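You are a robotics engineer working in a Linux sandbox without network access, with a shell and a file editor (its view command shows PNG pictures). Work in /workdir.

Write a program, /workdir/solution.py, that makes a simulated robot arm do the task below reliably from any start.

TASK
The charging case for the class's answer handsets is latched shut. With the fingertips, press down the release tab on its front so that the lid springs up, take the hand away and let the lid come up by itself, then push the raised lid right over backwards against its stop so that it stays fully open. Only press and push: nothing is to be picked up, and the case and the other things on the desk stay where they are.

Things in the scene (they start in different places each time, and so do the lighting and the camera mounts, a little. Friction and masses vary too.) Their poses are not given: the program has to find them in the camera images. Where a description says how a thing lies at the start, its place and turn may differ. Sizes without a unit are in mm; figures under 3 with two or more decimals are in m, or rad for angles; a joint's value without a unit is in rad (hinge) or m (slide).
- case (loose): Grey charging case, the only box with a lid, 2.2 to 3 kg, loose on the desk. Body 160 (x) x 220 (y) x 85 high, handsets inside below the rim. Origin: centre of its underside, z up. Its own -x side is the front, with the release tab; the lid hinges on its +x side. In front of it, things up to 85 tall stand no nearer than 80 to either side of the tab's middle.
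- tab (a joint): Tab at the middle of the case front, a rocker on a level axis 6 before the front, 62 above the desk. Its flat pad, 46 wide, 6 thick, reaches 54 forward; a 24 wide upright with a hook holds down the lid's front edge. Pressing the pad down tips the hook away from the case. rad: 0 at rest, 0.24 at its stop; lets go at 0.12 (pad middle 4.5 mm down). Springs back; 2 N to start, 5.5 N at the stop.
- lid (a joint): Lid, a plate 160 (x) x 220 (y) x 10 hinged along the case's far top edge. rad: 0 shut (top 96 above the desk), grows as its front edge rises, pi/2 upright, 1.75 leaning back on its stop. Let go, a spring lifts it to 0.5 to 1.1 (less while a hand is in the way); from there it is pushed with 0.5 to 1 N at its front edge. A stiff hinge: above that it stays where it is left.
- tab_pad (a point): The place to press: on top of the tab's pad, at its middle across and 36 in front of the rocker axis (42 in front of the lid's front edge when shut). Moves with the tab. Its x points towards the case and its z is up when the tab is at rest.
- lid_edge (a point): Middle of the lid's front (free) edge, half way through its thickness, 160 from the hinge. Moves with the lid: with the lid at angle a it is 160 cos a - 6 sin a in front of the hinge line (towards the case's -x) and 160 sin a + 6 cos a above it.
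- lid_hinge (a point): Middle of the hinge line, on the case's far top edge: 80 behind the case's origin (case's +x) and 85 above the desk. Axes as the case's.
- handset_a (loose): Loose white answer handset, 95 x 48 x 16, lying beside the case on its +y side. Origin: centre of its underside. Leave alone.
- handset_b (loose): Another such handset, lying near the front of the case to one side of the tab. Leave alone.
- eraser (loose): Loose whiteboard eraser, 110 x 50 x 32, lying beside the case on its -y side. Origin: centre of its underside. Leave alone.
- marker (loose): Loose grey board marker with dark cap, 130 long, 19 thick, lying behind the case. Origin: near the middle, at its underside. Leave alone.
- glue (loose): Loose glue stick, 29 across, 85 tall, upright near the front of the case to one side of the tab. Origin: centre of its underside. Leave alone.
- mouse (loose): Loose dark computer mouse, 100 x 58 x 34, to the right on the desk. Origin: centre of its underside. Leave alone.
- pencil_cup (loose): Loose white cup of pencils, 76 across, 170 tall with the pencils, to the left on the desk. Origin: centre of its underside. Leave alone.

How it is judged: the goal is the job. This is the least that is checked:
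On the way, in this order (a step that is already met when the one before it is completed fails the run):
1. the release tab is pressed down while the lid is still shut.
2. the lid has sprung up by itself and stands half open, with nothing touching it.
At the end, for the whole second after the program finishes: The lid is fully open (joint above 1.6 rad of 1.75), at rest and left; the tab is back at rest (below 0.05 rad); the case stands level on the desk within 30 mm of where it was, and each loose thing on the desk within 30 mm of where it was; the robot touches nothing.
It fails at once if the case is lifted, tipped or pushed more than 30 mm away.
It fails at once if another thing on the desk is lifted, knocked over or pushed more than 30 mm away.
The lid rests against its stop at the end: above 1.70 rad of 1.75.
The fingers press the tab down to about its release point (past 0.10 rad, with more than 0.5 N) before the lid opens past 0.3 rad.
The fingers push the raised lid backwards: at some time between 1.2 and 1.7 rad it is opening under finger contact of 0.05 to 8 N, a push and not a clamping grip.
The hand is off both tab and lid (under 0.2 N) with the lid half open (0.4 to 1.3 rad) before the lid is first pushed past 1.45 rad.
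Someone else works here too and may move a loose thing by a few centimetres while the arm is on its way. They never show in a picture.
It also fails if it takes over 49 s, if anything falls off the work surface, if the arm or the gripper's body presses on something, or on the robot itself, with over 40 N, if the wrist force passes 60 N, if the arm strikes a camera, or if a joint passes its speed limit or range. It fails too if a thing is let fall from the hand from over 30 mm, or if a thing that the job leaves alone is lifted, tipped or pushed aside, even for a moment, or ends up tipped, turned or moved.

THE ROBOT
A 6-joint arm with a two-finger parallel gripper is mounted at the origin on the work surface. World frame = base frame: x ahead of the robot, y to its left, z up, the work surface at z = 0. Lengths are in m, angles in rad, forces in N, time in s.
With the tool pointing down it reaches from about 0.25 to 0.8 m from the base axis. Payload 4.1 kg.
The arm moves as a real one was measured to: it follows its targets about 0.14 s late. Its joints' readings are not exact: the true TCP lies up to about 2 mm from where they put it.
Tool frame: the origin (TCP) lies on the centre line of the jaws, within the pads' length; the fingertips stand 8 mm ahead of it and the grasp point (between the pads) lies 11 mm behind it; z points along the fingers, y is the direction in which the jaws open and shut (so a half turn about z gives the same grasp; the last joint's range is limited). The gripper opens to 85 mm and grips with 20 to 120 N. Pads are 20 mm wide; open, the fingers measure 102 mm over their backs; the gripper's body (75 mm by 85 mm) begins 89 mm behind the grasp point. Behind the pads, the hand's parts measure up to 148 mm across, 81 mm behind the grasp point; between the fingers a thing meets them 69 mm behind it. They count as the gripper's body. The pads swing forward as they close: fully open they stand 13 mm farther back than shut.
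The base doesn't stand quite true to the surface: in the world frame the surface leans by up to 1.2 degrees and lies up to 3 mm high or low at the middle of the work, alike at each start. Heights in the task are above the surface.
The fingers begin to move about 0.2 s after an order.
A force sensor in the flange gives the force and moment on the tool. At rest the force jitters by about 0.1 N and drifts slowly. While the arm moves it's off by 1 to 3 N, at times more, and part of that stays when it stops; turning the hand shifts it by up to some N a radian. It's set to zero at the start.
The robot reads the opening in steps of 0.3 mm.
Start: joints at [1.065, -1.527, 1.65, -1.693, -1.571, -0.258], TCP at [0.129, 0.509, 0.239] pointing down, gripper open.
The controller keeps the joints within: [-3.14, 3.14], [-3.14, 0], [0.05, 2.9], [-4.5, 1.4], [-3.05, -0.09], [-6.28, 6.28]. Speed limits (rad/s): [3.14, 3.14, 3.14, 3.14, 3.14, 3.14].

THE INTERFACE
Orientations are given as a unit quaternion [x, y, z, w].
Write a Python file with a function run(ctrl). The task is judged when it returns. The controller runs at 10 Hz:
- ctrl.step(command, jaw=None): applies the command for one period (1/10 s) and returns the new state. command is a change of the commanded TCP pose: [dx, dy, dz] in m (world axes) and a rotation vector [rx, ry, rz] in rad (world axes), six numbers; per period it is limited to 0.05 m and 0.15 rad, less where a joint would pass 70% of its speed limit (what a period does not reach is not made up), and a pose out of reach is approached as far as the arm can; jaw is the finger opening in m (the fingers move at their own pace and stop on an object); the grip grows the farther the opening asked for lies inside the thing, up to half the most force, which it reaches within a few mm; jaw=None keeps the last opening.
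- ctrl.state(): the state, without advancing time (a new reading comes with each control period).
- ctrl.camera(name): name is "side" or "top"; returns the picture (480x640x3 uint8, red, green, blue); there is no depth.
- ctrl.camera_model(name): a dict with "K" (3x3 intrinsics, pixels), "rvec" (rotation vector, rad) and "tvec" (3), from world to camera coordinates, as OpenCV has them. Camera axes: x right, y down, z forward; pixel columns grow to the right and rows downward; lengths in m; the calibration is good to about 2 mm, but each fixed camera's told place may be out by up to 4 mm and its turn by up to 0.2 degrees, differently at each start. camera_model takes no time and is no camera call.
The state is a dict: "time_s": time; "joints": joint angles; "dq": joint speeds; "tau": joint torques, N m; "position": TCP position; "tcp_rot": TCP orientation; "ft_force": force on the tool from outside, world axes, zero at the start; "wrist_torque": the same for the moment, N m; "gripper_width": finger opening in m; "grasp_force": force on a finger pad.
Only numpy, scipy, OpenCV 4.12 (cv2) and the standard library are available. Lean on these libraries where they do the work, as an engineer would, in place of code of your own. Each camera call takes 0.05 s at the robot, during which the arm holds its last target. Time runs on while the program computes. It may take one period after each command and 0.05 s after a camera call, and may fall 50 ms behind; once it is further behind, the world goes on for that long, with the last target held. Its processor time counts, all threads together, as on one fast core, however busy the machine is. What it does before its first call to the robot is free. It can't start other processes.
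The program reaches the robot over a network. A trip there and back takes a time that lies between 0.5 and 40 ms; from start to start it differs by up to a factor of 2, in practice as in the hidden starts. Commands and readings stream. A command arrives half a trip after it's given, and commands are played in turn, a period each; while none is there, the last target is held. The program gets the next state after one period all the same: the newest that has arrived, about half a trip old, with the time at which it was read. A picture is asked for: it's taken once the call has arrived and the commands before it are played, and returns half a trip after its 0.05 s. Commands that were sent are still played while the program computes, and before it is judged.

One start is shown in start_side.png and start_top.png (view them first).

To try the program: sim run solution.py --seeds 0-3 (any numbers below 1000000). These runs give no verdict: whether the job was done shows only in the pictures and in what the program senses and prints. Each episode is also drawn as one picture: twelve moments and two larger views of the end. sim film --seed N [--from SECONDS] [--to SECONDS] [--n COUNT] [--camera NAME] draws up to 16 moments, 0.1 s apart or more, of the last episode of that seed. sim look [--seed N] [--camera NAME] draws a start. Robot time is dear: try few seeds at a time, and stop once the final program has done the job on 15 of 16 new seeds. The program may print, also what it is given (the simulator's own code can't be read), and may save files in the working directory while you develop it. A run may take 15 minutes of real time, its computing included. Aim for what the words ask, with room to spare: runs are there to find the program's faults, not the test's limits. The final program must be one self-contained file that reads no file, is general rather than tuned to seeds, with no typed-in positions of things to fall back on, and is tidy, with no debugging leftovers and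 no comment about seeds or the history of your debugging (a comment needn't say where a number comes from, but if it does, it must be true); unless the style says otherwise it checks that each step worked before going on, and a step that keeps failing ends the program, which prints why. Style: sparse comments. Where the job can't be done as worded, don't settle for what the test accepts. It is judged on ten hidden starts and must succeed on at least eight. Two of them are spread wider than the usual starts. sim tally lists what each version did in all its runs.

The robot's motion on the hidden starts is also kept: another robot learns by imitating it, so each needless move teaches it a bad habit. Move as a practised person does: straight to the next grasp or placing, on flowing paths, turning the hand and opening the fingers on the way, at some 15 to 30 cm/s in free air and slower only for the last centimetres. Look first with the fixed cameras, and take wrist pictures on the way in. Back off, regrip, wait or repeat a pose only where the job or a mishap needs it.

View /workdir/start_side.png

View /workdir/start_top.png

```bash
cd /workdir; ls -la; sim --help; sim run --help; sim look --help; nproc; python3 -V
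```

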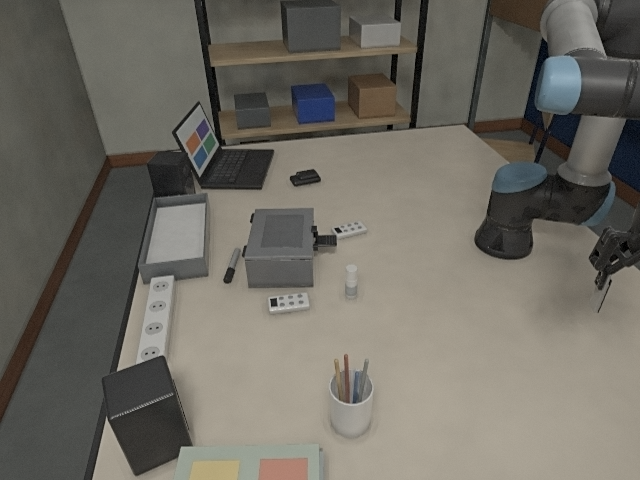

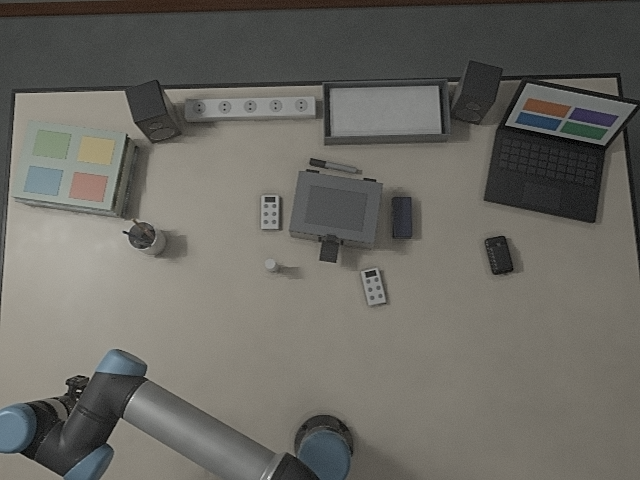

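```text
total 784
drwxr-xr-x  3 agent agent   4096 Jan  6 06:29 .
drwxr-xr-x 23 root  root    4096 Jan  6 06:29 ..
drwxr-xr-x  2 agent agent   4096 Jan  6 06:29 pics
-rw-r--r--  1 agent agent 379064 Jan  1  1970 start_side.png
-rw-r--r--  1 agent agent 408384 Jan  1  1970 start_top.png
usage: sim [-h] {run,look,film,tally} ...

positional arguments:
  {run,look,film,tally}

options:
  -h, --help            show this help message and exit
usage: sim run [-h] [--seeds SEEDS] [--film] program

positional arguments:
  program

options:
  -h, --help     show this help message and exit
  --seeds SEEDS
  --film
usage: sim look [-h] [--seed SEED] [--camera CAMERA]

options:
  -h, --help       show this help message and exit
  --seed SEED
  --camera CAMERA
4
Python 3.13.15
```

```bash
cd /workdir; sim film --help; sim tally; ls pics; sim look --seed 1; sim look --seed 2 --camera top; ls -la pics .
python3 -c "
import cv2,numpy as np
a=cv2.imread('start_top.png')[140:320,240:440];b=cv2.imread('start_side.png')[170:350,200:400]
cv2.imwrite('z.png',cv2.resize(np.hstack([a,b]),None,fx=4,fy=4,interpolation=cv2.INTER_CUBIC))"
```

View /workdir/z.png

```text
usage: sim film [-h] [--seed SEED] [--from START] [--to STOP] [--n N]
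                [--camera CAMERA]

options:
  -h, --help       show this help message and exit
  --seed SEED
  --from START
  --to STOP
  --n N
  --camera CAMERA
no runs yet
picture: /workdir/pics/look_1.png
picture: /workdir/pics/look_2.png
.:
total 784
drwxr-xr-x  3 agent agent   4096 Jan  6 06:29 .
drwxr-xr-x 23 root  root    4096 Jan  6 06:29 ..
drwxr-xr-x  2 agent agent   4096 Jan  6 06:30 pics
-rw-r--r--  1 agent agent 379064 Jan  1  1970 start_side.png
-rw-r--r--  1 agent agent 408384 Jan  1  1970 start_top.png

pics:
total 792
drwxr-xr-x 2 agent agent   4096 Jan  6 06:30 .
drwxr-xr-x 3 agent agent   4096 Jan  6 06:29 ..
-rw-r--r-- 1 agent agent 382246 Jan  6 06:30 look_1.png
-rw-r--r-- 1 agent agent 414111 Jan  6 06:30 look_2.png
```

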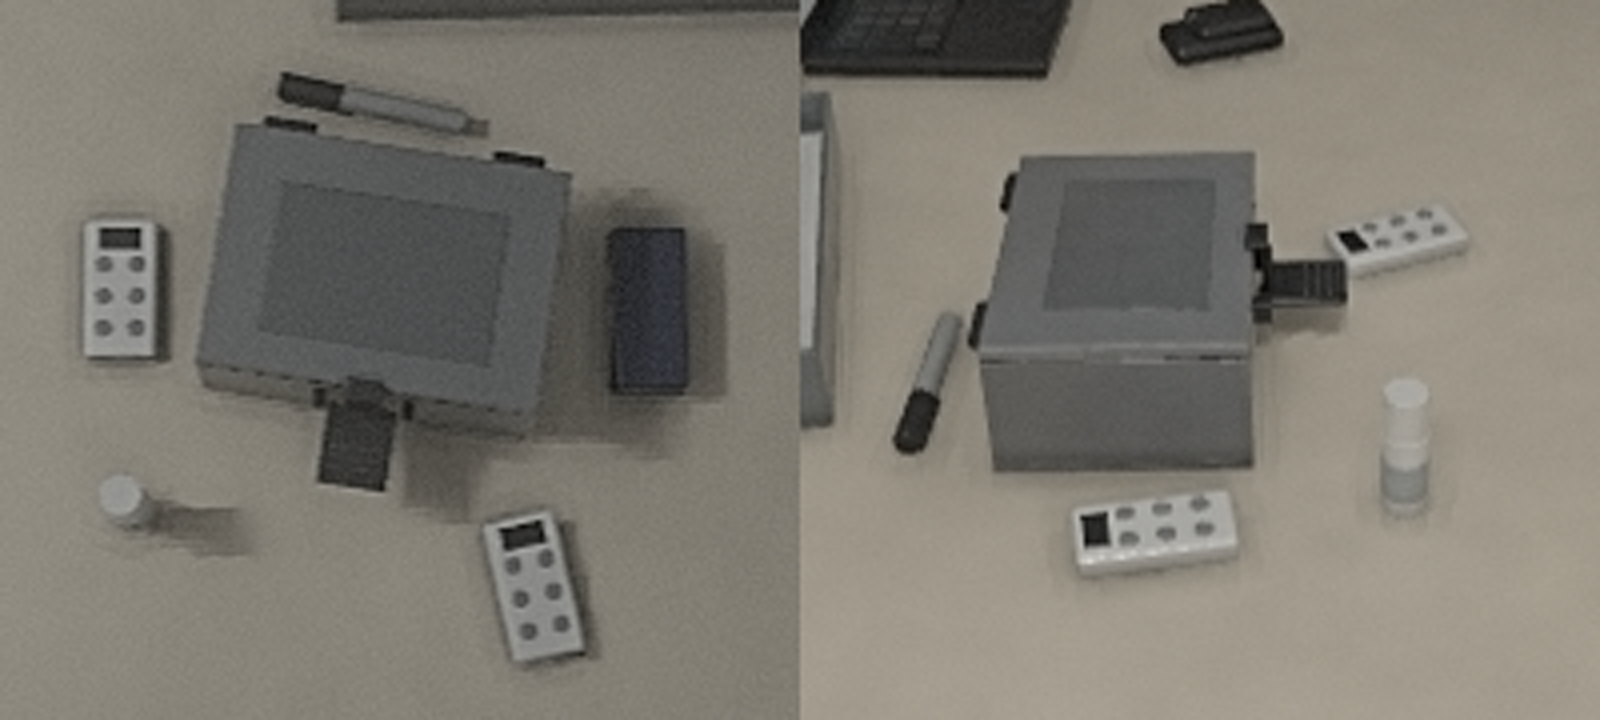

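```bash
cd /workdir; mkdir -p data; cat > probe.py <<'E'
import numpy as np, pickle, os, time
def run(ctrl):
    d={n:(ctrl.camera(n),ctrl.camera_model(n)) for n in('top','side')}
    d['state']=ctrl.state()
    f='/workdir/data/s_%d.pkl'%(int(d['top'][0].sum()))
    pickle.dump(d,open(f,'wb'))
    print(f, d['top'][1], d['side'][1], d['state'])
E
sim run probe.py --seeds 0-7; ls data pics
```

```text
seed 0: ran (1.44 s)
  peaks (forces smoothed over 0.04 s; joint_speed as a share of its limit): {'wrist_N': 0.02, 'joint_speed': 0.0}
  printed:
    /workdir/data/s_93980316.pkl {'K': array([[597.19149455,   0.        , 319.91974389],
           [  0.        , 597.19149455, 242.38437532],
           [  0.        ,   0.        ,   1.        ]]), 'rvec': array([ 2.1275412 , -2.14059791,  0.17452317]), 'tvec': array([-0.00554834,  0.52553674,  1.50243198])} {'K': array([[461.56679386,   0.        , 318.42708328],
           [  0.        , 461.56679386, 239.20424068],
           [  0.        ,   0.        ,   1.        ]]), 'rvec': array([ 0.17830371,  2.69825971, -1.39928176]), 'tvec': array([0.5142006 , 0.04188794, 1.25737003])} {'time_s': 0.1333, 'joints': array([ 1.064892, -1.527096,  1.649604, -1.693212, -1.570812, -0.258096]), 'dq': array([0.00078312, 0.00066216, 0.00108858, 0.00061157, 0.000823  ,
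           0.00034427]), 'tau': array([ -0.47010254, -24.72944374, -22.95033978,  -2.53650647,
            -0.03381765,   0.05125481]), 'position': array([0.12877222, 0.50895116, 0.23915592]), 'tcp_rot': array([ 7.89075353e-01,  6.14296415e-01, -3.93817481e-05,  2.53288278e-05]), 'ft_force': array([-0.19780011, -0.19273531,  0.14658369]), 'wrist_torque': array([ 0.0007338 , -0.0031417 ,  0.00406971]), 'grasp_force': 0.0, 'gripper_width': 0.085504}
seed 1: ran (1.44 s)
  peaks (forces smoothed over 0.04 s; joint_speed as a share of its limit): {'wrist_N': 0.02, 'joint_speed': 0.0}
  printed:
    /workdir/data/s_91440335.pkl {'K': array([[597.19149455,   0.        , 319.91974389],
           [  0.        , 597.19149455, 242.38437532],
           [  0.        ,   0.        ,   1.        ]]), 'rvec': array([ 2.10784836, -2.15235892,  0.17675514]), 'tvec': array([0.01363173, 0.52147138, 1.52565642])} {'K': array([[461.56679386,   0.        , 318.42708328],
           [  0.        , 461.56679386, 239.20424068],
           [  0.        ,   0.        ,   1.        ]]), 'rvec': array([ 0.24242814,  2.71473308, -1.39873588]), 'tvec': array([0.50890264, 0.01250852, 1.27960498])} {'time_s': 0.1333, 'joints': array([ 1.064892, -1.527096,  1.649604, -1.6932  , -1.5708  , -0.258096]), 'dq': array([ 0.00068596, -0.00057386,  0.00087879,  0.00082836, -0.0025943 ,
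           -0.00041086]), 'tau': array([-4.53302025e-01, -2.47161218e+01, -2.30261181e+01, -2.52519755e+00,
            3.05025893e-03, -4.47109175e-02]), 'position': array([0.12876732, 0.50894975, 0.23915472]), 'tcp_rot': array([ 7.89075352e-01,  6.14296415e-01, -4.72554178e-05,  2.21657083e-05]), 'ft_force': array([ 0.02526411,  0.0396311 , -0.12483105]), 'wrist_torque': array([-0.00153351, -0.00065436, -0.00478818]), 'grasp_force': 0.0, 'gripper_width': 0.085504}
seed 2: ran (1.43 s)
  peaks (forces smoothed over 0.04 s; joint_speed as a share of its limit): {'wrist_N': 0.02, 'joint_speed': 0.0}
  printed:
    /workdir/data/s_96835978.pkl {'K': array([[597.19149455,   0.        , 319.91974389],
           [  0.        , 597.19149455, 242.38437532],
           [  0.        ,   0.        ,   1.        ]]), 'rvec': array([ 2.15693619, -2.1266523 ,  0.19793487]), 'tvec': array([-0.01704763,  0.52704592,  1.53017575])} {'K': array([[461.56679386,   0.        , 318.42708328],
           [  0.        , 461.56679386, 239.20424068],
           [  0.        ,   0.        ,   1.        ]]), 'rvec': array([ 0.17377787,  2.72281453, -1.38530667]), 'tvec': array([0.525813  , 0.04085853, 1.28487971])} {'time_s': 0.125, 'joints': array([ 1.064892, -1.527096,  1.649592, -1.6932  , -1.5708  , -0.258096]), 'dq': array([-0.00015135, -0.00037276,  0.00010632,  0.00154894, -0.00103181,
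            0.00044939]), 'tau': array([-4.11199869e-01, -2.47679541e+01, -2.29962768e+01, -2.53891433e+00,
           -3.39572001e-02, -1.08038580e-02]), 'position': array([0.12876934, 0.50895341, 0.23916058]), 'tcp_rot': array([ 7.89075353e-01,  6.14296415e-01, -4.17370232e-05,  1.98104332e-05]), 'ft_force': array([-0.16297636,  0.18901191,  0.25856461]), 'wrist_torque': array([-0.00243292, -0.0014624 , -0.00230691]), 'grasp_force': 0.0, 'gripper_width': 0.085504}
seed 3: ran (1.44 s)
  peaks (forces smoothed over 0.04 s; joint_speed as a share of its limit): {'wrist_N': 0.02, 'joint_speed': 0.0}
  printed:
    /workdir/data/s_94297196.pkl {'K': array([[597.19149455,   0.        , 319.91974389],
           [  0.        , 597.19149455, 242.38437532],
           [  0.        ,   0.        ,   1.        ]]), 'rvec': array([ 2.16509503, -2.11726065,  0.14479927]), 'tvec': array([0.00649829, 0.50722121, 1.53817411])} {'K': array([[461.56679386,   0.        , 318.42708328],
           [  0.        , 461.56679386, 239.20424068],
           [  0.        ,   0.        ,   1.        ]]), 'rvec': array([ 0.18033099,  2.6865326 , -1.43681573]), 'tvec': array([0.49949699, 0.05919841, 1.26790858])} {'time_s': 0.1333, 'joints': array([ 1.064904, -1.527096,  1.649592, -1.6932  , -1.5708  , -0.258096]), 'dq': array([-6.27546078e-05,  8.57133966e-04, -3.02537372e-04,  7.65977846e-04,
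           -4.80298888e-04, -8.80197201e-04]), 'tau': array([-4.38687141e-01, -2.47656968e+01, -2.29443947e+01, -2.50978984e+00,
           -4.44806756e-02, -5.98529818e-03]), 'position': array([0.12876323, 0.50895495, 0.23916058]), 'tcp_rot': array([ 7.89071667e-01,  6.14301150e-01, -4.17369044e-05,  1.98106836e-05]), 'ft_force': array([-0.08694882, -0.0553366 , -0.07423393]), 'wrist_torque': array([-0.00140161,  0.00079301, -0.00199913]), 'grasp_force': 0.0, 'gripper_width': 0.085504}
seed 4: ran (1.44 s)
  peaks (forces smoothed over 0.04 s; joint_speed as a share of its limit): {'wrist_N': 0.02, 'joint_speed': 0.0}
  printed:
    /workdir/data/s_95157850.pkl {'K': array([[597.19149455,   0.        , 319.91974389],
           [  0.        , 597.19149455, 242.38437532],
           [  0.        ,   0.        ,   1.        ]]), 'rvec': array([ 2.13656717, -2.10929174,  0.16736823]), 'tvec': array([0.00679566, 0.52930632, 1.52537898])} {'K': array([[461.56679386,   0.        , 318.42708328],
           [  0.        , 461.56679386, 239.20424068],
           [  0.        ,   0.        ,   1.        ]]), 'rvec': array([ 0.25349522,  2.68897075, -1.37568809]), 'tvec': array([0.48652901, 0.03721518, 1.28472645])} {'time_s': 0.1333, 'joints': array([ 1.064892, -1.527096,  1.649604, -1.693188, -1.570788, -0.258096]), 'dq': array([-1.18757569e-05, -3.50108912e-04, -7.59541923e-04,  1.06556069e-03,
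           -7.84608658e-04,  2.28380011e-04]), 'tau': array([ -0.44936431, -24.76624785, -23.00223669,  -2.52578999,
            -0.07384167,  -0.02523225]), 'position': array([0.12876241, 0.50894834, 0.23915352]), 'tcp_rot': array([ 7.89075352e-01,  6.14296414e-01, -5.51290876e-05,  1.90025888e-05]), 'ft_force': array([0.05576476, 0.12787152, 0.04012212]), 'wrist_torque': array([-0.00040185,  0.00589549,  0.00207355]), 'grasp_force': 0.0, 'gripper_width': 0.085504}
seed 5: ran (1.43 s)
  peaks (forces smoothed over 0.04 s; joint_speed as a share of its limit): {'wrist_N': 0.02, 'joint_speed': 0.0}
  printed:
    /workdir/data/s_95857311.pkl {'K': array([[597.19149455,   0.        , 319.91974389],
           [  0.        , 597.19149455, 242.38437532],
           [  0.        ,   0.        ,   1.        ]]), 'rvec': array([ 2.12673623, -2.15635694,  0.18291282]), 'tvec': array([9.55009932e-04, 5.16321302e-01, 1.51880584e+00])} {'K': array([[461.56679386,   0.        , 318.42708328],
           [  0.        , 461.56679386, 239.20424068],
           [  0.        ,   0.        ,   1.        ]]), 'rvec': array([ 0.22975105,  2.71107873, -1.42113537]), 'tvec': array([0.50580717, 0.03770753, 1.27176308])} {'time_s': 0.125, 'joints': array([ 1.064904, -1.527108,  1.649604, -1.6932  , -1.5708  , -0.258108]), 'dq': array([-0.00038112, -0.00258488, -0.00261262,  0.00088024,  0.00088452,
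           -0.00073265]), 'tau': array([-4.55470003e-01, -2.47404575e+01, -2.29928624e+01, -2.44910083e+00,
           -3.67901506e-02,  2.21411719e-02]), 'position': array([0.12876077, 0.50895049, 0.23916081]), 'tcp_rot': array([ 7.89067981e-01,  6.14305884e-01, -4.17370232e-05,  1.98104332e-05]), 'ft_force': array([-0.10517241, -0.13028286,  0.20522611]), 'wrist_torque': array([0.00182144, 0.00867969, 0.00024267]), 'grasp_force': 0.0, 'gripper_width': 0.085504}
seed 6: ran (1.42 s)
  peaks (forces smoothed over 0.04 s; joint_speed as a share of its limit): {'wrist_N': 0.02, 'joint_speed': 0.0}
  printed:
    /workdir/data/s_96876292.pkl {'K': array([[597.19149455,   0.        , 319.91974389],
           [  0.        , 597.19149455, 242.38437532],
           [  0.        ,   0.        ,   1.        ]]), 'rvec': array([ 2.15035252, -2.13035022,  0.15942346]), 'tvec': array([-0.01450787,  0.53046297,  1.5194231 ])} {'K': array([[461.56679386,   0.        , 318.42708328],
           [  0.        , 461.56679386, 239.20424068],
           [  0.        ,   0.        ,   1.        ]]), 'rvec': array([ 0.19723299,  2.6776076 , -1.40912702]), 'tvec': array([0.49408995, 0.06352971, 1.27224738])} {'time_s': 0.125, 'joints': array([ 1.064904, -1.527096,  1.649604, -1.6932  , -1.570788, -0.258108]), 'dq': array([-0.00061632,  0.00045316, -0.00051784, -0.00043981,  0.00026834,
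            0.0012818 ]), 'tau': array([-4.25097358e-01, -2.47654392e+01, -2.29356090e+01, -2.49220738e+00,
            5.29268397e-02, -2.69586501e-03]), 'position': array([0.12875805, 0.50895304, 0.23915472]), 'tcp_rot': array([ 7.89067981e-01,  6.14305884e-01, -4.96106930e-05,  1.66473137e-05]), 'ft_force': array([ 0.190509  ,  0.01993454, -0.08380366]), 'wrist_torque': array([ 0.00958661, -0.0054646 , -0.00273432]), 'grasp_force': 0.0, 'gripper_width': 0.085504}
seed 7: ran (1.42 s)
  peaks (forces smoothed over 0.04 s; joint_speed as a share of its limit): {'wrist_N': 0.02, 'joint_speed': 0.0}
  printed:
    /workdir/data/s_94794479.pkl {'K': array([[597.19149455,   0.        , 319.91974389],
           [  0.        , 597.19149455, 242.38437532],
           [  0.        ,   0.        ,   1.        ]]), 'rvec': array([ 2.1510824 , -2.09507418,  0.17102964]), 'tvec': array([0.00225258, 0.52498324, 1.50584916])} {'K': array([[461.56679386,   0.        , 318.42708328],
           [  0.        , 461.56679386, 239.20424068],
           [  0.        ,   0.        ,   1.        ]]), 'rvec': array([ 0.2534841 ,  2.73238188, -1.3686553 ]), 'tvec': array([ 0.49409128, -0.00398872,  1.2647122 ])} {'time_s': 0.125, 'joints': array([ 1.064904, -1.527108,  1.64958 , -1.6932  , -1.5708  , -0.258108]), 'dq': array([ 0.0014445 ,  0.00028303, -0.00080691, -0.0016992 ,  0.00113819,
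            0.00098633]), 'tau': array([-4.40659701e-01, -2.47016272e+01, -2.29709639e+01, -2.51075558e+00,
           -3.64974172e-02,  1.87211686e-02]), 'position': array([0.12876482, 0.50895781, 0.23917254]), 'tcp_rot': array([ 7.89067982e-01,  6.14305884e-01, -3.07002340e-05,  1.50998829e-05]), 'ft_force': array([-0.04041041,  0.01774807, -0.07984651]), 'wrist_torque': array([-0.00010056,  0.00329401,  0.00024545]), 'grasp_force': 0.0, 'gripper_width': 0.085504}
8 run
data:
s_91440335.pkl
s_93980316.pkl
s_94297196.pkl
s_94794479.pkl
s_95157850.pkl
s_95857311.pkl
s_96835978.pkl
s_96876292.pkl

pics:
look_1.png
look_2.png
```

```bash
cd /workdir; cat > mont.py <<'E'
import pickle,glob,cv2,numpy as np,os
fs=sorted(glob.glob('data/s_*.pkl'),key=os.path.getmtime)
T=[];S=[]
for f in fs:
    d=pickle.load(open(f,'rb'))
    T.append(d['top'][0][100:340,200:460,::-1]);S.append(d['side'][0][140:380,160:420,::-1])
    for n in('top','side'):
        m=d[n][1];R=cv2.Rodrigues(m['rvec'])[0];print(n,(-R.T@m['tvec']).round(3),end=' ')
    print()
im=np.vstack([np.hstack(T[:4]),np.hstack(S[:4]),np.hstack(T[4:]),np.hstack(S[4:])])
cv2.imwrite('z.png',cv2.resize(im,None,fx=1.6,fy=1.6,interpolation=cv2.INTER_CUBIC))
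E
python3 mont.py
```

View /workdir/z.png

```text
top [ 0.255 -0.002  1.592] side [0.68  0.929 0.755] 
top [0.265 0.015 1.597] side [0.677 0.931 0.777] 
top [ 0.271 -0.011  1.568] side [0.681 0.915 0.739] 
top [ 2.790e-01 -1.000e-03  1.595e+00] side [0.661 0.937 0.74 ] 
top [0.266 0.01  1.582] side [0.664 0.927 0.758] 
top [ 0.258 -0.014  1.594] side [0.696 0.902 0.769] 
top [ 0.294 -0.017  1.582] side [0.682 0.915 0.751] 
top [ 0.255 -0.01   1.574] side [0.664 0.91  0.758]
```

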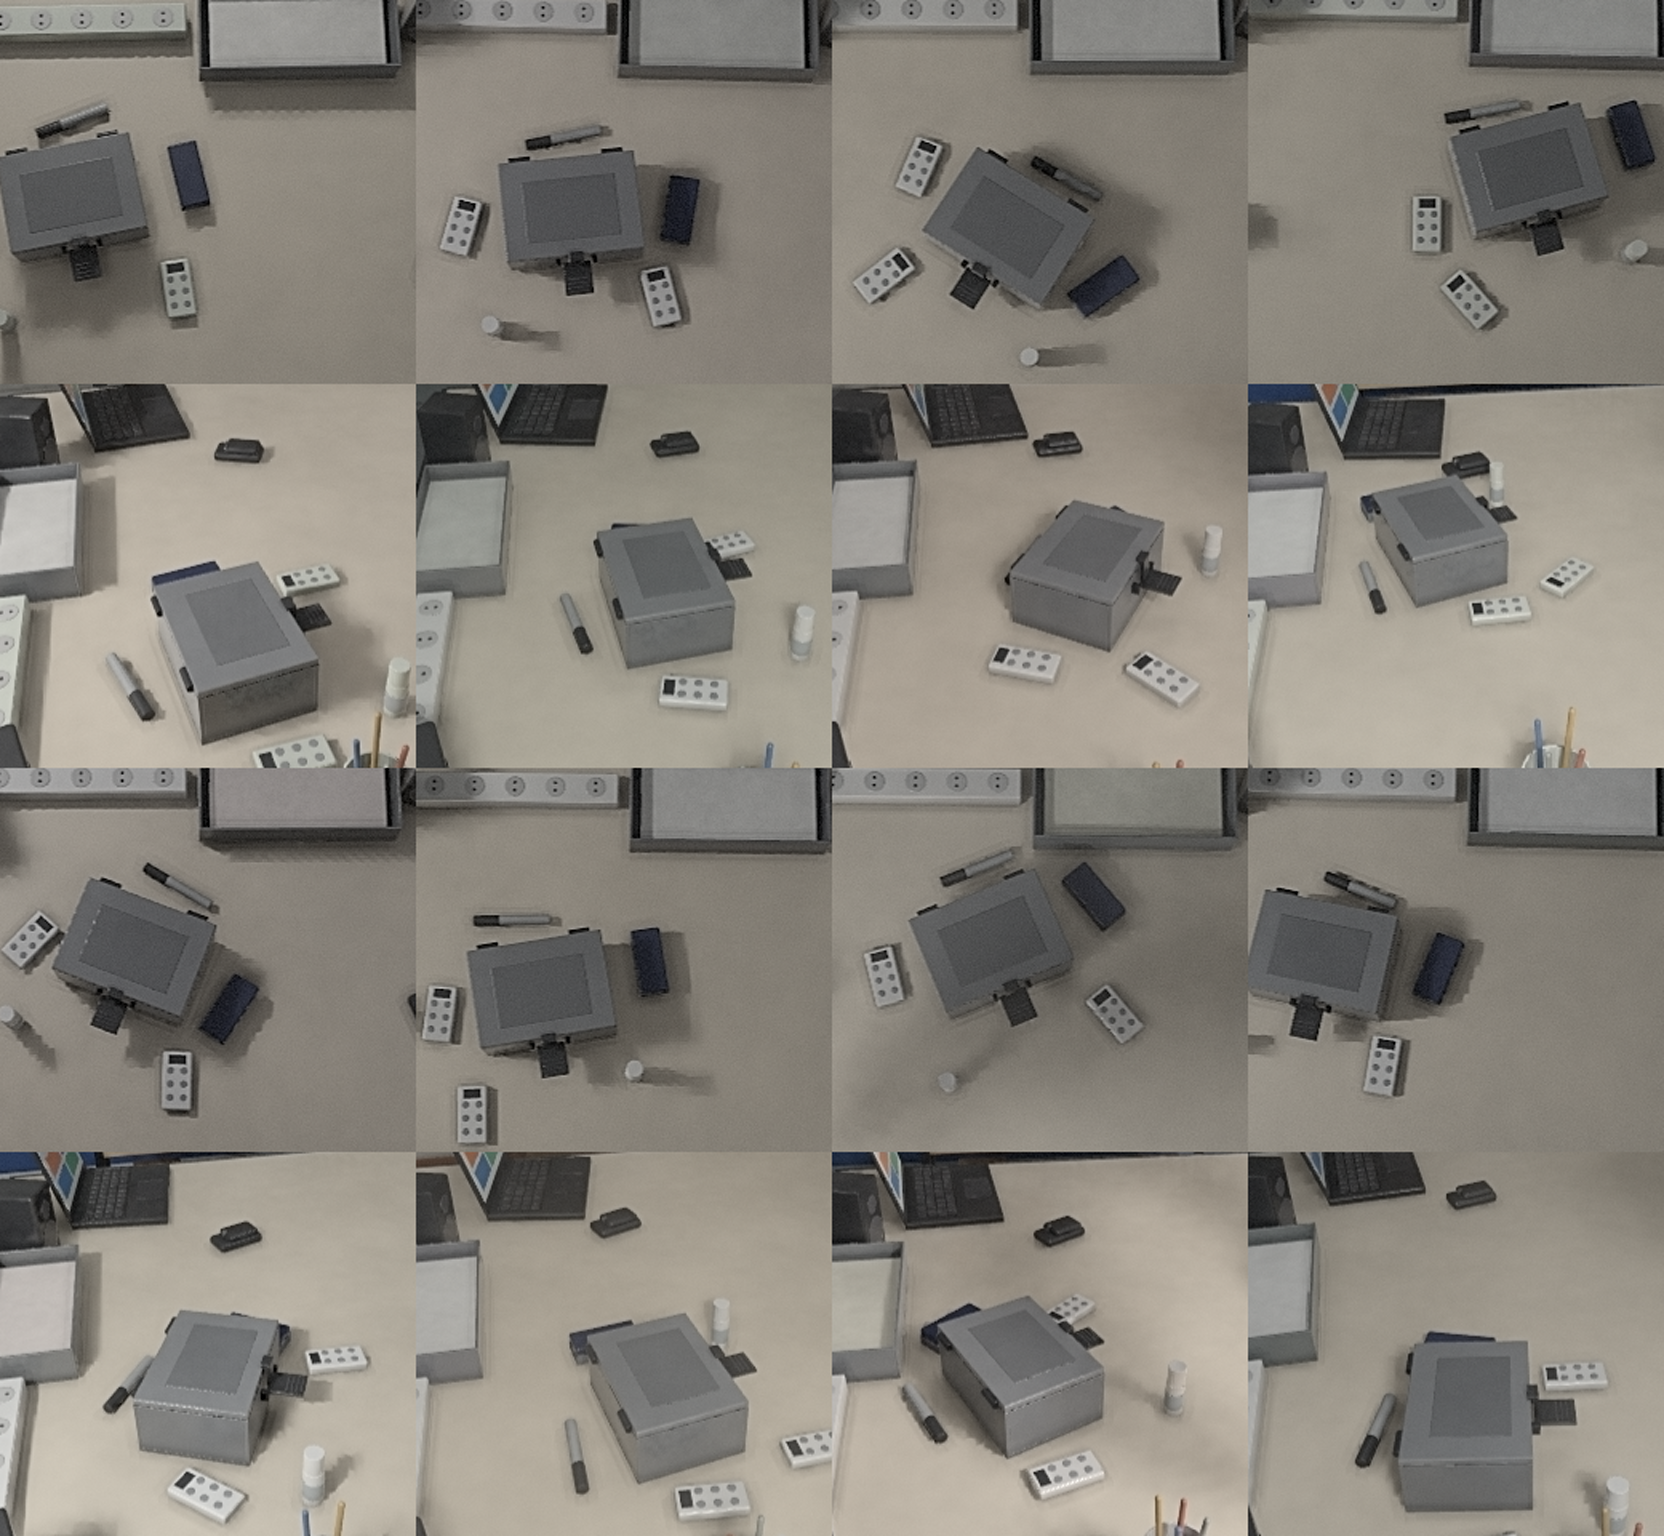

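```bash
cd /workdir; cat > vis0.py <<'E'
import pickle,glob,cv2,numpy as np,os,time
fs=sorted(glob.glob('data/s_*.pkl'),key=os.path.getmtime)
def P(m): return m['K']@np.c_[cv2.Rodrigues(m['rvec'])[0],m['tvec']]
def rect(img,Pm,o,u,v,size):
    H=Pm@np.array([[*u,0],[*v,0],[*o,1]]).T
    return cv2.warpPerspective(img,H,size,flags=cv2.INTER_CUBIC|cv2.WARP_INVERSE_MAP)
out=[]
for f in fs:
    d=pickle.load(open(f,'rb'));s=.003;F=0
    t=time.time()
    for n in('top','side'):
        g=rect(cv2.cvtColor(d[n][0],cv2.COLOR_RGB2GRAY).astype('f4'),P(d[n][1]),(.2,-.5,.096),(s,0,0),(0,s,0),(240,333))
        g=cv2.GaussianBlur(np.log(np.maximum(g,0)+10),(0,0),1)
        z=cv2.Sobel(g,-1,1,0)/8+1j*cv2.Sobel(g,-1,0,1)/8
        F=F+z*z/(abs(z)**2+.015**2)
    best=(-1,)
    for yaw in np.arange(-1.2,1.2,.04):
        T=np.zeros((101,101),'f4')
        for hx,hy in((.08,.11),(.05,.075)):
            for sg,pts in((1,[(k*hx,y) for k in(-1,1) for y in np.arange(-hy,hy,s)]),(-1,[(x,k*hy) for k in(-1,1) for x in np.arange(-hx,hx,s)])):
                q=np.array(pts)@[1,1j]*np.exp(1j*yaw)/s
                np.add.at(T,(np.round(q.imag+50).astype(int),np.round(q.real+50).astype(int)),sg)
        r=cv2.matchTemplate((F*np.exp(-2j*yaw)).real.astype('f4'),T,cv2.TM_CCORR)/abs(T).sum()
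        _,v,_,l=cv2.minMaxLoc(r)
        if v>best[0]:best=(v,.2+(l[0]+50)*s,-.5+(l[1]+50)*s,yaw)
    print(np.round(best,3),time.time()-t)
    _,x,y,a=best;u=np.array([np.cos(a),np.sin(a),0])*.001;v=np.array([-np.sin(a),np.cos(a),0])*.001
    out.append(np.vstack([rect(d[n][0],P(d[n][1]),np.array([x,y,.096])-170*u-150*v,u,v,(300,300)) for n in('top','side')]))
cv2.imwrite('z.png',np.vstack([np.hstack(out[:4]),np.hstack(out[4:8])])[...,::-1])
m=np.mean(out,0).mean(2)
for k in(0,300):
    gx=np.gradient(m[k+100:k+135].mean(0));gy=np.gradient(m[k:k+300,140:200].mean(1))
    from scipy.signal import find_peaks
    print([(i-170,round(gx[i],1)) for i in find_peaks(abs(gx),.8)[0]],[(i-150,round(gy[i],1)) for i in find_peaks(abs(gy),.8)[0]])
E
python3 vis0.py | sed 's/np.[a-z0-9]*//g'
```

View /workdir/z.png

```text
[1.164 0.578 0.193 0.16 ] 0.08882617950439453
[1.309 0.551 0.052 0.12 ] 0.07892298698425293
[ 1.315  0.518  0.019 -0.56 ] 0.07580447196960449
[ 1.341  0.599 -0.125  0.28 ] 0.07480049133300781
[ 1.384  0.587  0.085 -0.36 ] 0.0756845474243164
[1.333 0.53  0.118 0.2  ] 0.07743358612060547
[1.382 0.614 0.043 0.4  ] 0.07815051078796387
[ 1.471  0.581  0.208 -0.2  ] 0.07554388046264648
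[((-138), (-3.3)), ((-126), (-1.6)), ((-117), (-1.1)), ((-107), (-1.4)), ((-91), (-3.0)), ((-86), (1.8)), ((-76), (7.4)), ((-71), (-1.0)), ((-52), (-2.5)), ((43), (1.1)), ((50), (2.6)), ((75), (-0.9)), ((82), (5.0)), ((92), (-3.3)), ((104), (-4.3)), ((114), (5.0)), ((123), (-2.0))] [((-142), (2.3)), ((-138), (1.1)), ((-121), (-0.9)), ((-112), (-0.9)), ((-106), (3.2)), ((-74), (-4.1)), ((-70), (1.5)), ((75), (3.7)), ((79), (-1.3)), ((105), (-1.1)), ((111), (8.2)), ((118), (-1.4)), ((133), (-2.7)), ((145), (2.5))]
[((-167), (-1.6)), ((-163), (-1.3)), ((-158), (1.2)), ((-152), (-0.9)), ((-149), (-1.2)), ((-138), (2.6)), ((-133), (-0.9)), ((-121), (-1.5)), ((-113), (-3.0)), ((-110), (1.0)), ((-107), (-1.1)), ((-102), (-1.6)), ((-100), (2.4)), ((-96), (-3.4)), ((-89), (1.8)), ((-85), (-3.4)), ((-79), (1.1)), ((-76), (-1.7)), ((-71), (1.2)), ((-53), (-4.1)), ((48), (4.7)), ((84), (-2.9)), ((94), (5.7)), ((105), (1.2)), ((115), (3.5))] [((-138), (-2.3)), ((-123), (-3.3)), ((-110), (-1.4)), ((-103), (-0.8)), ((-74), (-1.6)), ((75), (2.3)), ((110), (2.2)), ((115), (-4.1)), ((120), (-1.8)), ((125), (1.4))]
```

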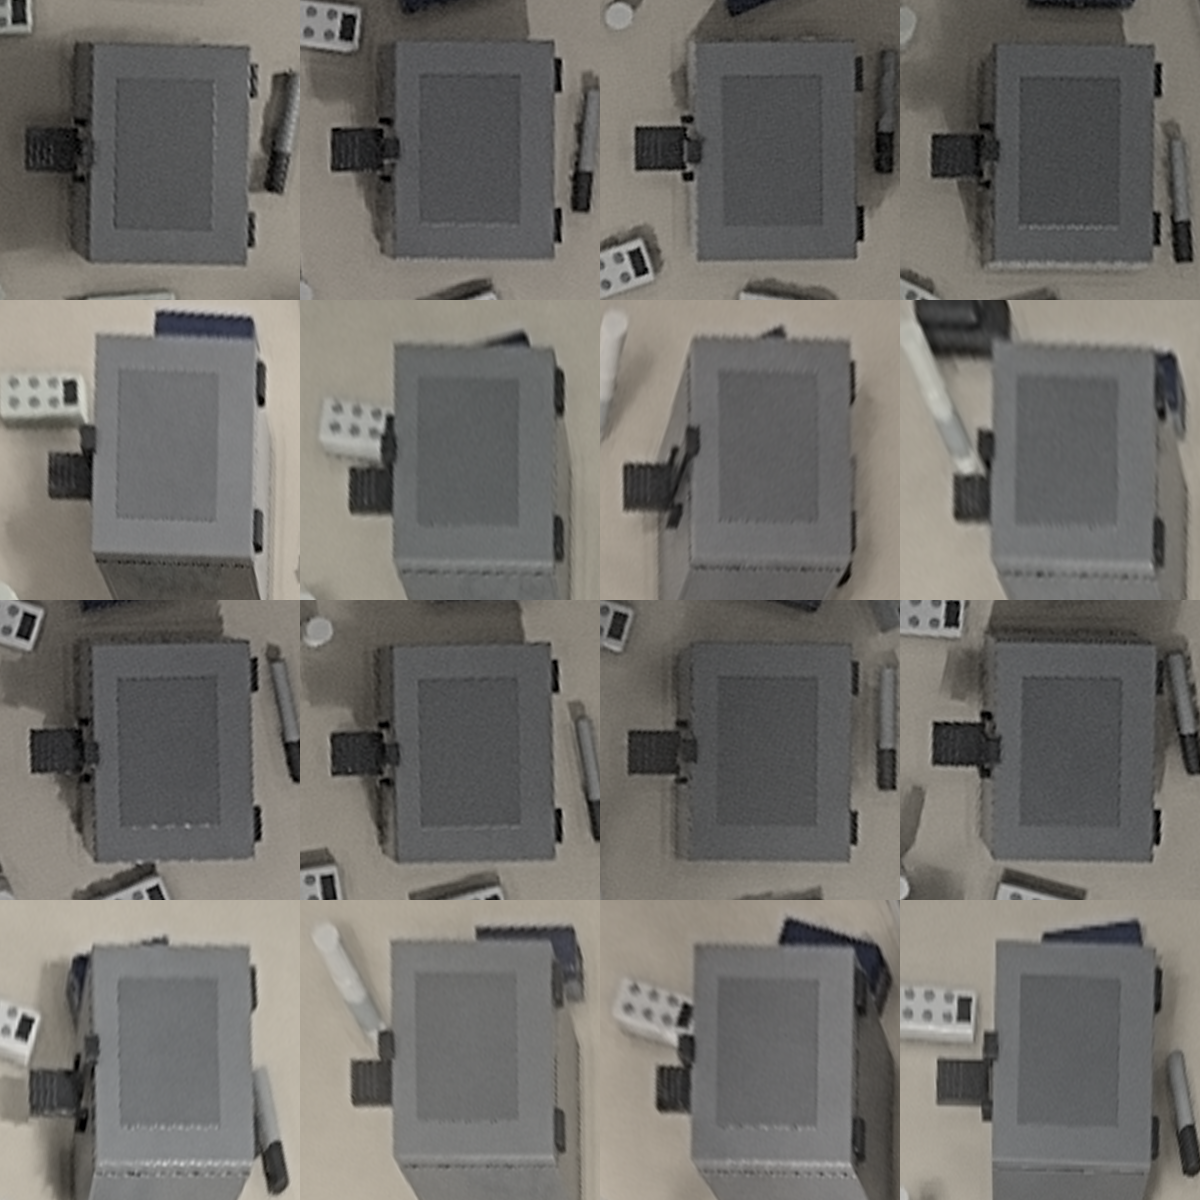

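```bash
cd /workdir; cat > kin.py <<'E'
import numpy as np
from scipy.spatial.transform import Rotation as Ro
from scipy.optimize import least_squares
D=[.1625,0,0,.1333,.0997,.0996];A=[0,-.425,-.3922,0,0,0];AL=[np.pi/2,0,0,np.pi/2,-np.pi/2,0]
def fk(q,L=0):
    T=np.diag([-1.,-1,1,1]);out=[]
    for t,d,a,al in zip(q,D,A,AL):
        c,s,ca,sa=np.cos(t),np.sin(t),np.cos(al),np.sin(al)
        T=T@np.array([[c,-s*ca,s*sa,a*c],[s,c*ca,-c*sa,a*s],[0,sa,ca,d],[0,0,0,1]]);out.append(T[:3,3])
    return T[:3,3]+L*T[:3,2],T[:3,:3],out
q0=np.array([1.064892,-1.527096,1.649604,-1.693212,-1.570812,-0.258096])
p,R,_=fk(q0);L=p[2]-.23916;R0=Ro.from_quat([.789075,.614296,0,0]).as_matrix();off=R.T@R0
print(p,L,off.round(2))
def ik(p,R):
    f=lambda q:np.r_[fk(q,L)[0]-p,Ro.from_matrix(fk(q)[1]@off@R.T).as_rotvec()]
    return least_squares(f,[-.3,-1.5,2,-2,-1.57,-.3]).x
if __name__=='__main__':
  for x,y,yaw in[(.47,0,0),(.48,0,.7),(.48,0,-.7),(.48,.2,-.7),(.48,-.2,.7),(.55,0,0),(.68,.25,.5)]:
    print(x,y,yaw)
    for lx,z,t in[(-.115,.06,.3),(-.115,.06,.5),(-.13,.13,.5),(-.06,.14,.6),(-.06,.14,.8),(.1,.22,.8)]:
        Rz=Ro.from_euler('z',yaw)
        q=ik(np.array([x,y,0])+Rz.apply([lx,0,z]),(Rz*Ro.from_euler('y',-t)*Ro.from_euler('x',np.pi)).as_matrix())
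        print('  ',lx,z,t,q.round(2),fk(q)[2][3].round(2))
E
python3 kin.py
```

```text
[0.12934158 0.5085409  0.4395575 ] 0.20039750192345593 [[ 0.  1.  0.]
 [-1.  0. -0.]
 [-0. -0.  1.]]
0.47 0 0
   -0.115 0.06 0.3 [-0.52 -2.03  2.63 -2.44 -1.42 -0.5 ] [0.18 0.05 0.32]
   -0.115 0.06 0.5 [-0.68 -2.21  2.8  -2.57 -1.26 -0.62] [0.14 0.06 0.28]
   -0.13 0.13 0.5 [-0.75 -2.48  2.65 -2.13 -1.24 -0.68] [0.13 0.06 0.36]
   -0.06 0.14 0.6 [-0.59 -2.16  2.63 -2.56 -1.25 -0.5 ] [0.17 0.05 0.34]
   -0.06 0.14 0.8 [-0.75 -2.28  2.8  -2.73 -1.06 -0.58] [0.14 0.05 0.29]
   0.1 0.22 0.8 [-0.39 -1.73  2.33 -2.93 -1.3  -0.28] [0.29 0.03 0.36]
0.48 0 0.7
   -0.115 0.06 0.3 [-0.78 -1.79  2.43 -2.24 -1.27 -1.47] [ 0.25 -0.06  0.34]
   -0.115 0.06 0.5 [-0.95 -1.82  2.5  -2.21 -1.07 -1.66] [ 0.22 -0.09  0.33]
   -0.13 0.13 0.5 [-1.   -1.97  2.37 -1.9  -1.08 -1.72] [ 0.22 -0.09  0.4 ]
   -0.06 0.14 0.6 [-0.86 -1.9   2.37 -2.05 -0.97 -1.55] [ 0.24 -0.07  0.39]
   -0.06 0.14 0.8 [-1.01 -1.91  2.45 -1.97 -0.78 -1.77] [ 0.22 -0.09  0.36]
   0.1 0.22 0.8 [-0.53 -1.72  2.22 -2.4  -0.83 -1.1 ] [ 0.31 -0.03  0.4 ]
0.48 0 -0.7
   -0.115 0.06 0.3 [-0.01 -1.73  2.45 -2.52 -1.76  0.67] [0.23 0.13 0.32]
   -0.115 0.06 0.5 [ 0.11 -1.69  2.55 -2.78 -1.93  0.75] [0.19 0.16 0.29]
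   -0.13 0.13 0.5 [ 0.15 -1.89  2.44 -2.47 -1.94  0.79] [0.18 0.16 0.36]
   -0.06 0.14 0.6 [ 0.05 -1.79  2.43 -2.68 -1.96  0.65] [0.22 0.14 0.34]
   -0.06 0.14 0.8 [ 0.16 -1.69  2.53 -3.   -2.14  0.68] [0.19 0.16 0.29]
   0.1 0.22 0.8 [-0.15 -1.62  2.23 -2.9  -1.95  0.4 ] [0.32 0.09 0.36]
0.48 0.2 -0.7
   -0.115 0.06 0.3 [ 0.5  -1.47  2.16 -2.37 -1.85  1.19] [0.24 0.28 0.34]
   -0.115 0.06 0.5 [ 0.62 -1.42  2.19 -2.47 -2.05  1.29] [0.2  0.31 0.31]
   -0.13 0.13 0.5 [ 0.66 -1.55  2.1  -2.24 -2.06  1.33] [0.19 0.32 0.38]
   -0.06 0.14 0.6 [ 0.56 -1.52  2.12 -2.37 -2.14  1.2 ] [0.22 0.3  0.37]
   -0.06 0.14 0.8 [ 0.66 -1.45  2.17 -2.5  -2.35  1.27] [0.19 0.32 0.33]
   0.1 0.22 0.8 [ 0.33 -1.49  2.03 -2.61 -2.23  0.86] [0.31 0.25 0.38]
0.48 -0.2 0.7
   -0.115 0.06 0.3 [-1.09 -1.5   2.14 -2.14 -1.28 -1.8 ] [ 0.28 -0.24  0.35]
   -0.115 0.06 0.5 [-1.21 -1.48  2.15 -2.07 -1.1  -1.95] [ 0.25 -0.28  0.34]
   -0.13 0.13 0.5 [-1.24 -1.58  2.04 -1.84 -1.11 -1.99] [ 0.24 -0.28  0.41]
   -0.06 0.14 0.6 [-1.14 -1.58  2.06 -1.87 -1.   -1.9 ] [ 0.26 -0.26  0.41]
   -0.06 0.14 0.8 [-1.24 -1.53  2.08 -1.76 -0.84 -2.08] [ 0.24 -0.29  0.38]
   0.1 0.22 0.8 [-0.89 -1.57  1.98 -1.96 -0.77 -1.6 ] [ 0.33 -0.2   0.43]
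0.55 0 0
   -0.115 0.06 0.3 [-0.4  -1.73  2.46 -2.58 -1.46 -0.38] [0.26 0.04 0.32]
   -0.115 0.06 0.5 [-0.48 -1.77  2.64 -2.89 -1.35 -0.42] [0.21 0.04 0.28]
   -0.13 0.13 0.5 [-0.5  -2.03  2.55 -2.53 -1.34 -0.45] [0.2  0.04 0.35]
   -0.06 0.14 0.6 [-0.43 -1.82  2.47 -2.79 -1.33 -0.36] [0.24 0.04 0.33]
   -0.06 0.14 0.8 [-0.51 -1.79  2.64 -3.16 -1.22 -0.37] [0.21 0.04 0.28]
   0.1 0.22 0.8 [-0.31 -1.52  2.14 -2.97 -1.35 -0.22] [0.37 0.02 0.36]
0.68 0.25 0.5
   -0.115 0.06 0.3 [ 0.04 -1.31  2.01 -2.54 -1.44 -0.44] [0.41 0.15 0.32]
   -0.115 0.06 0.5 [-0.02 -1.33  2.18 -2.86 -1.33 -0.46] [0.36 0.13 0.28]
   -0.13 0.13 0.5 [-0.03 -1.5   2.14 -2.65 -1.32 -0.48] [0.35 0.12 0.35]
   -0.06 0.14 0.6 [ 0.01 -1.36  2.03 -2.78 -1.3  -0.41] [0.39 0.14 0.34]
   -0.06 0.14 0.8 [-0.03 -1.34  2.18 -3.14 -1.2  -0.39] [0.36 0.12 0.28]
   0.1 0.22 0.8 [ 0.1  -1.14  1.63 -2.83 -1.29 -0.28] [0.51 0.19 0.36]
```

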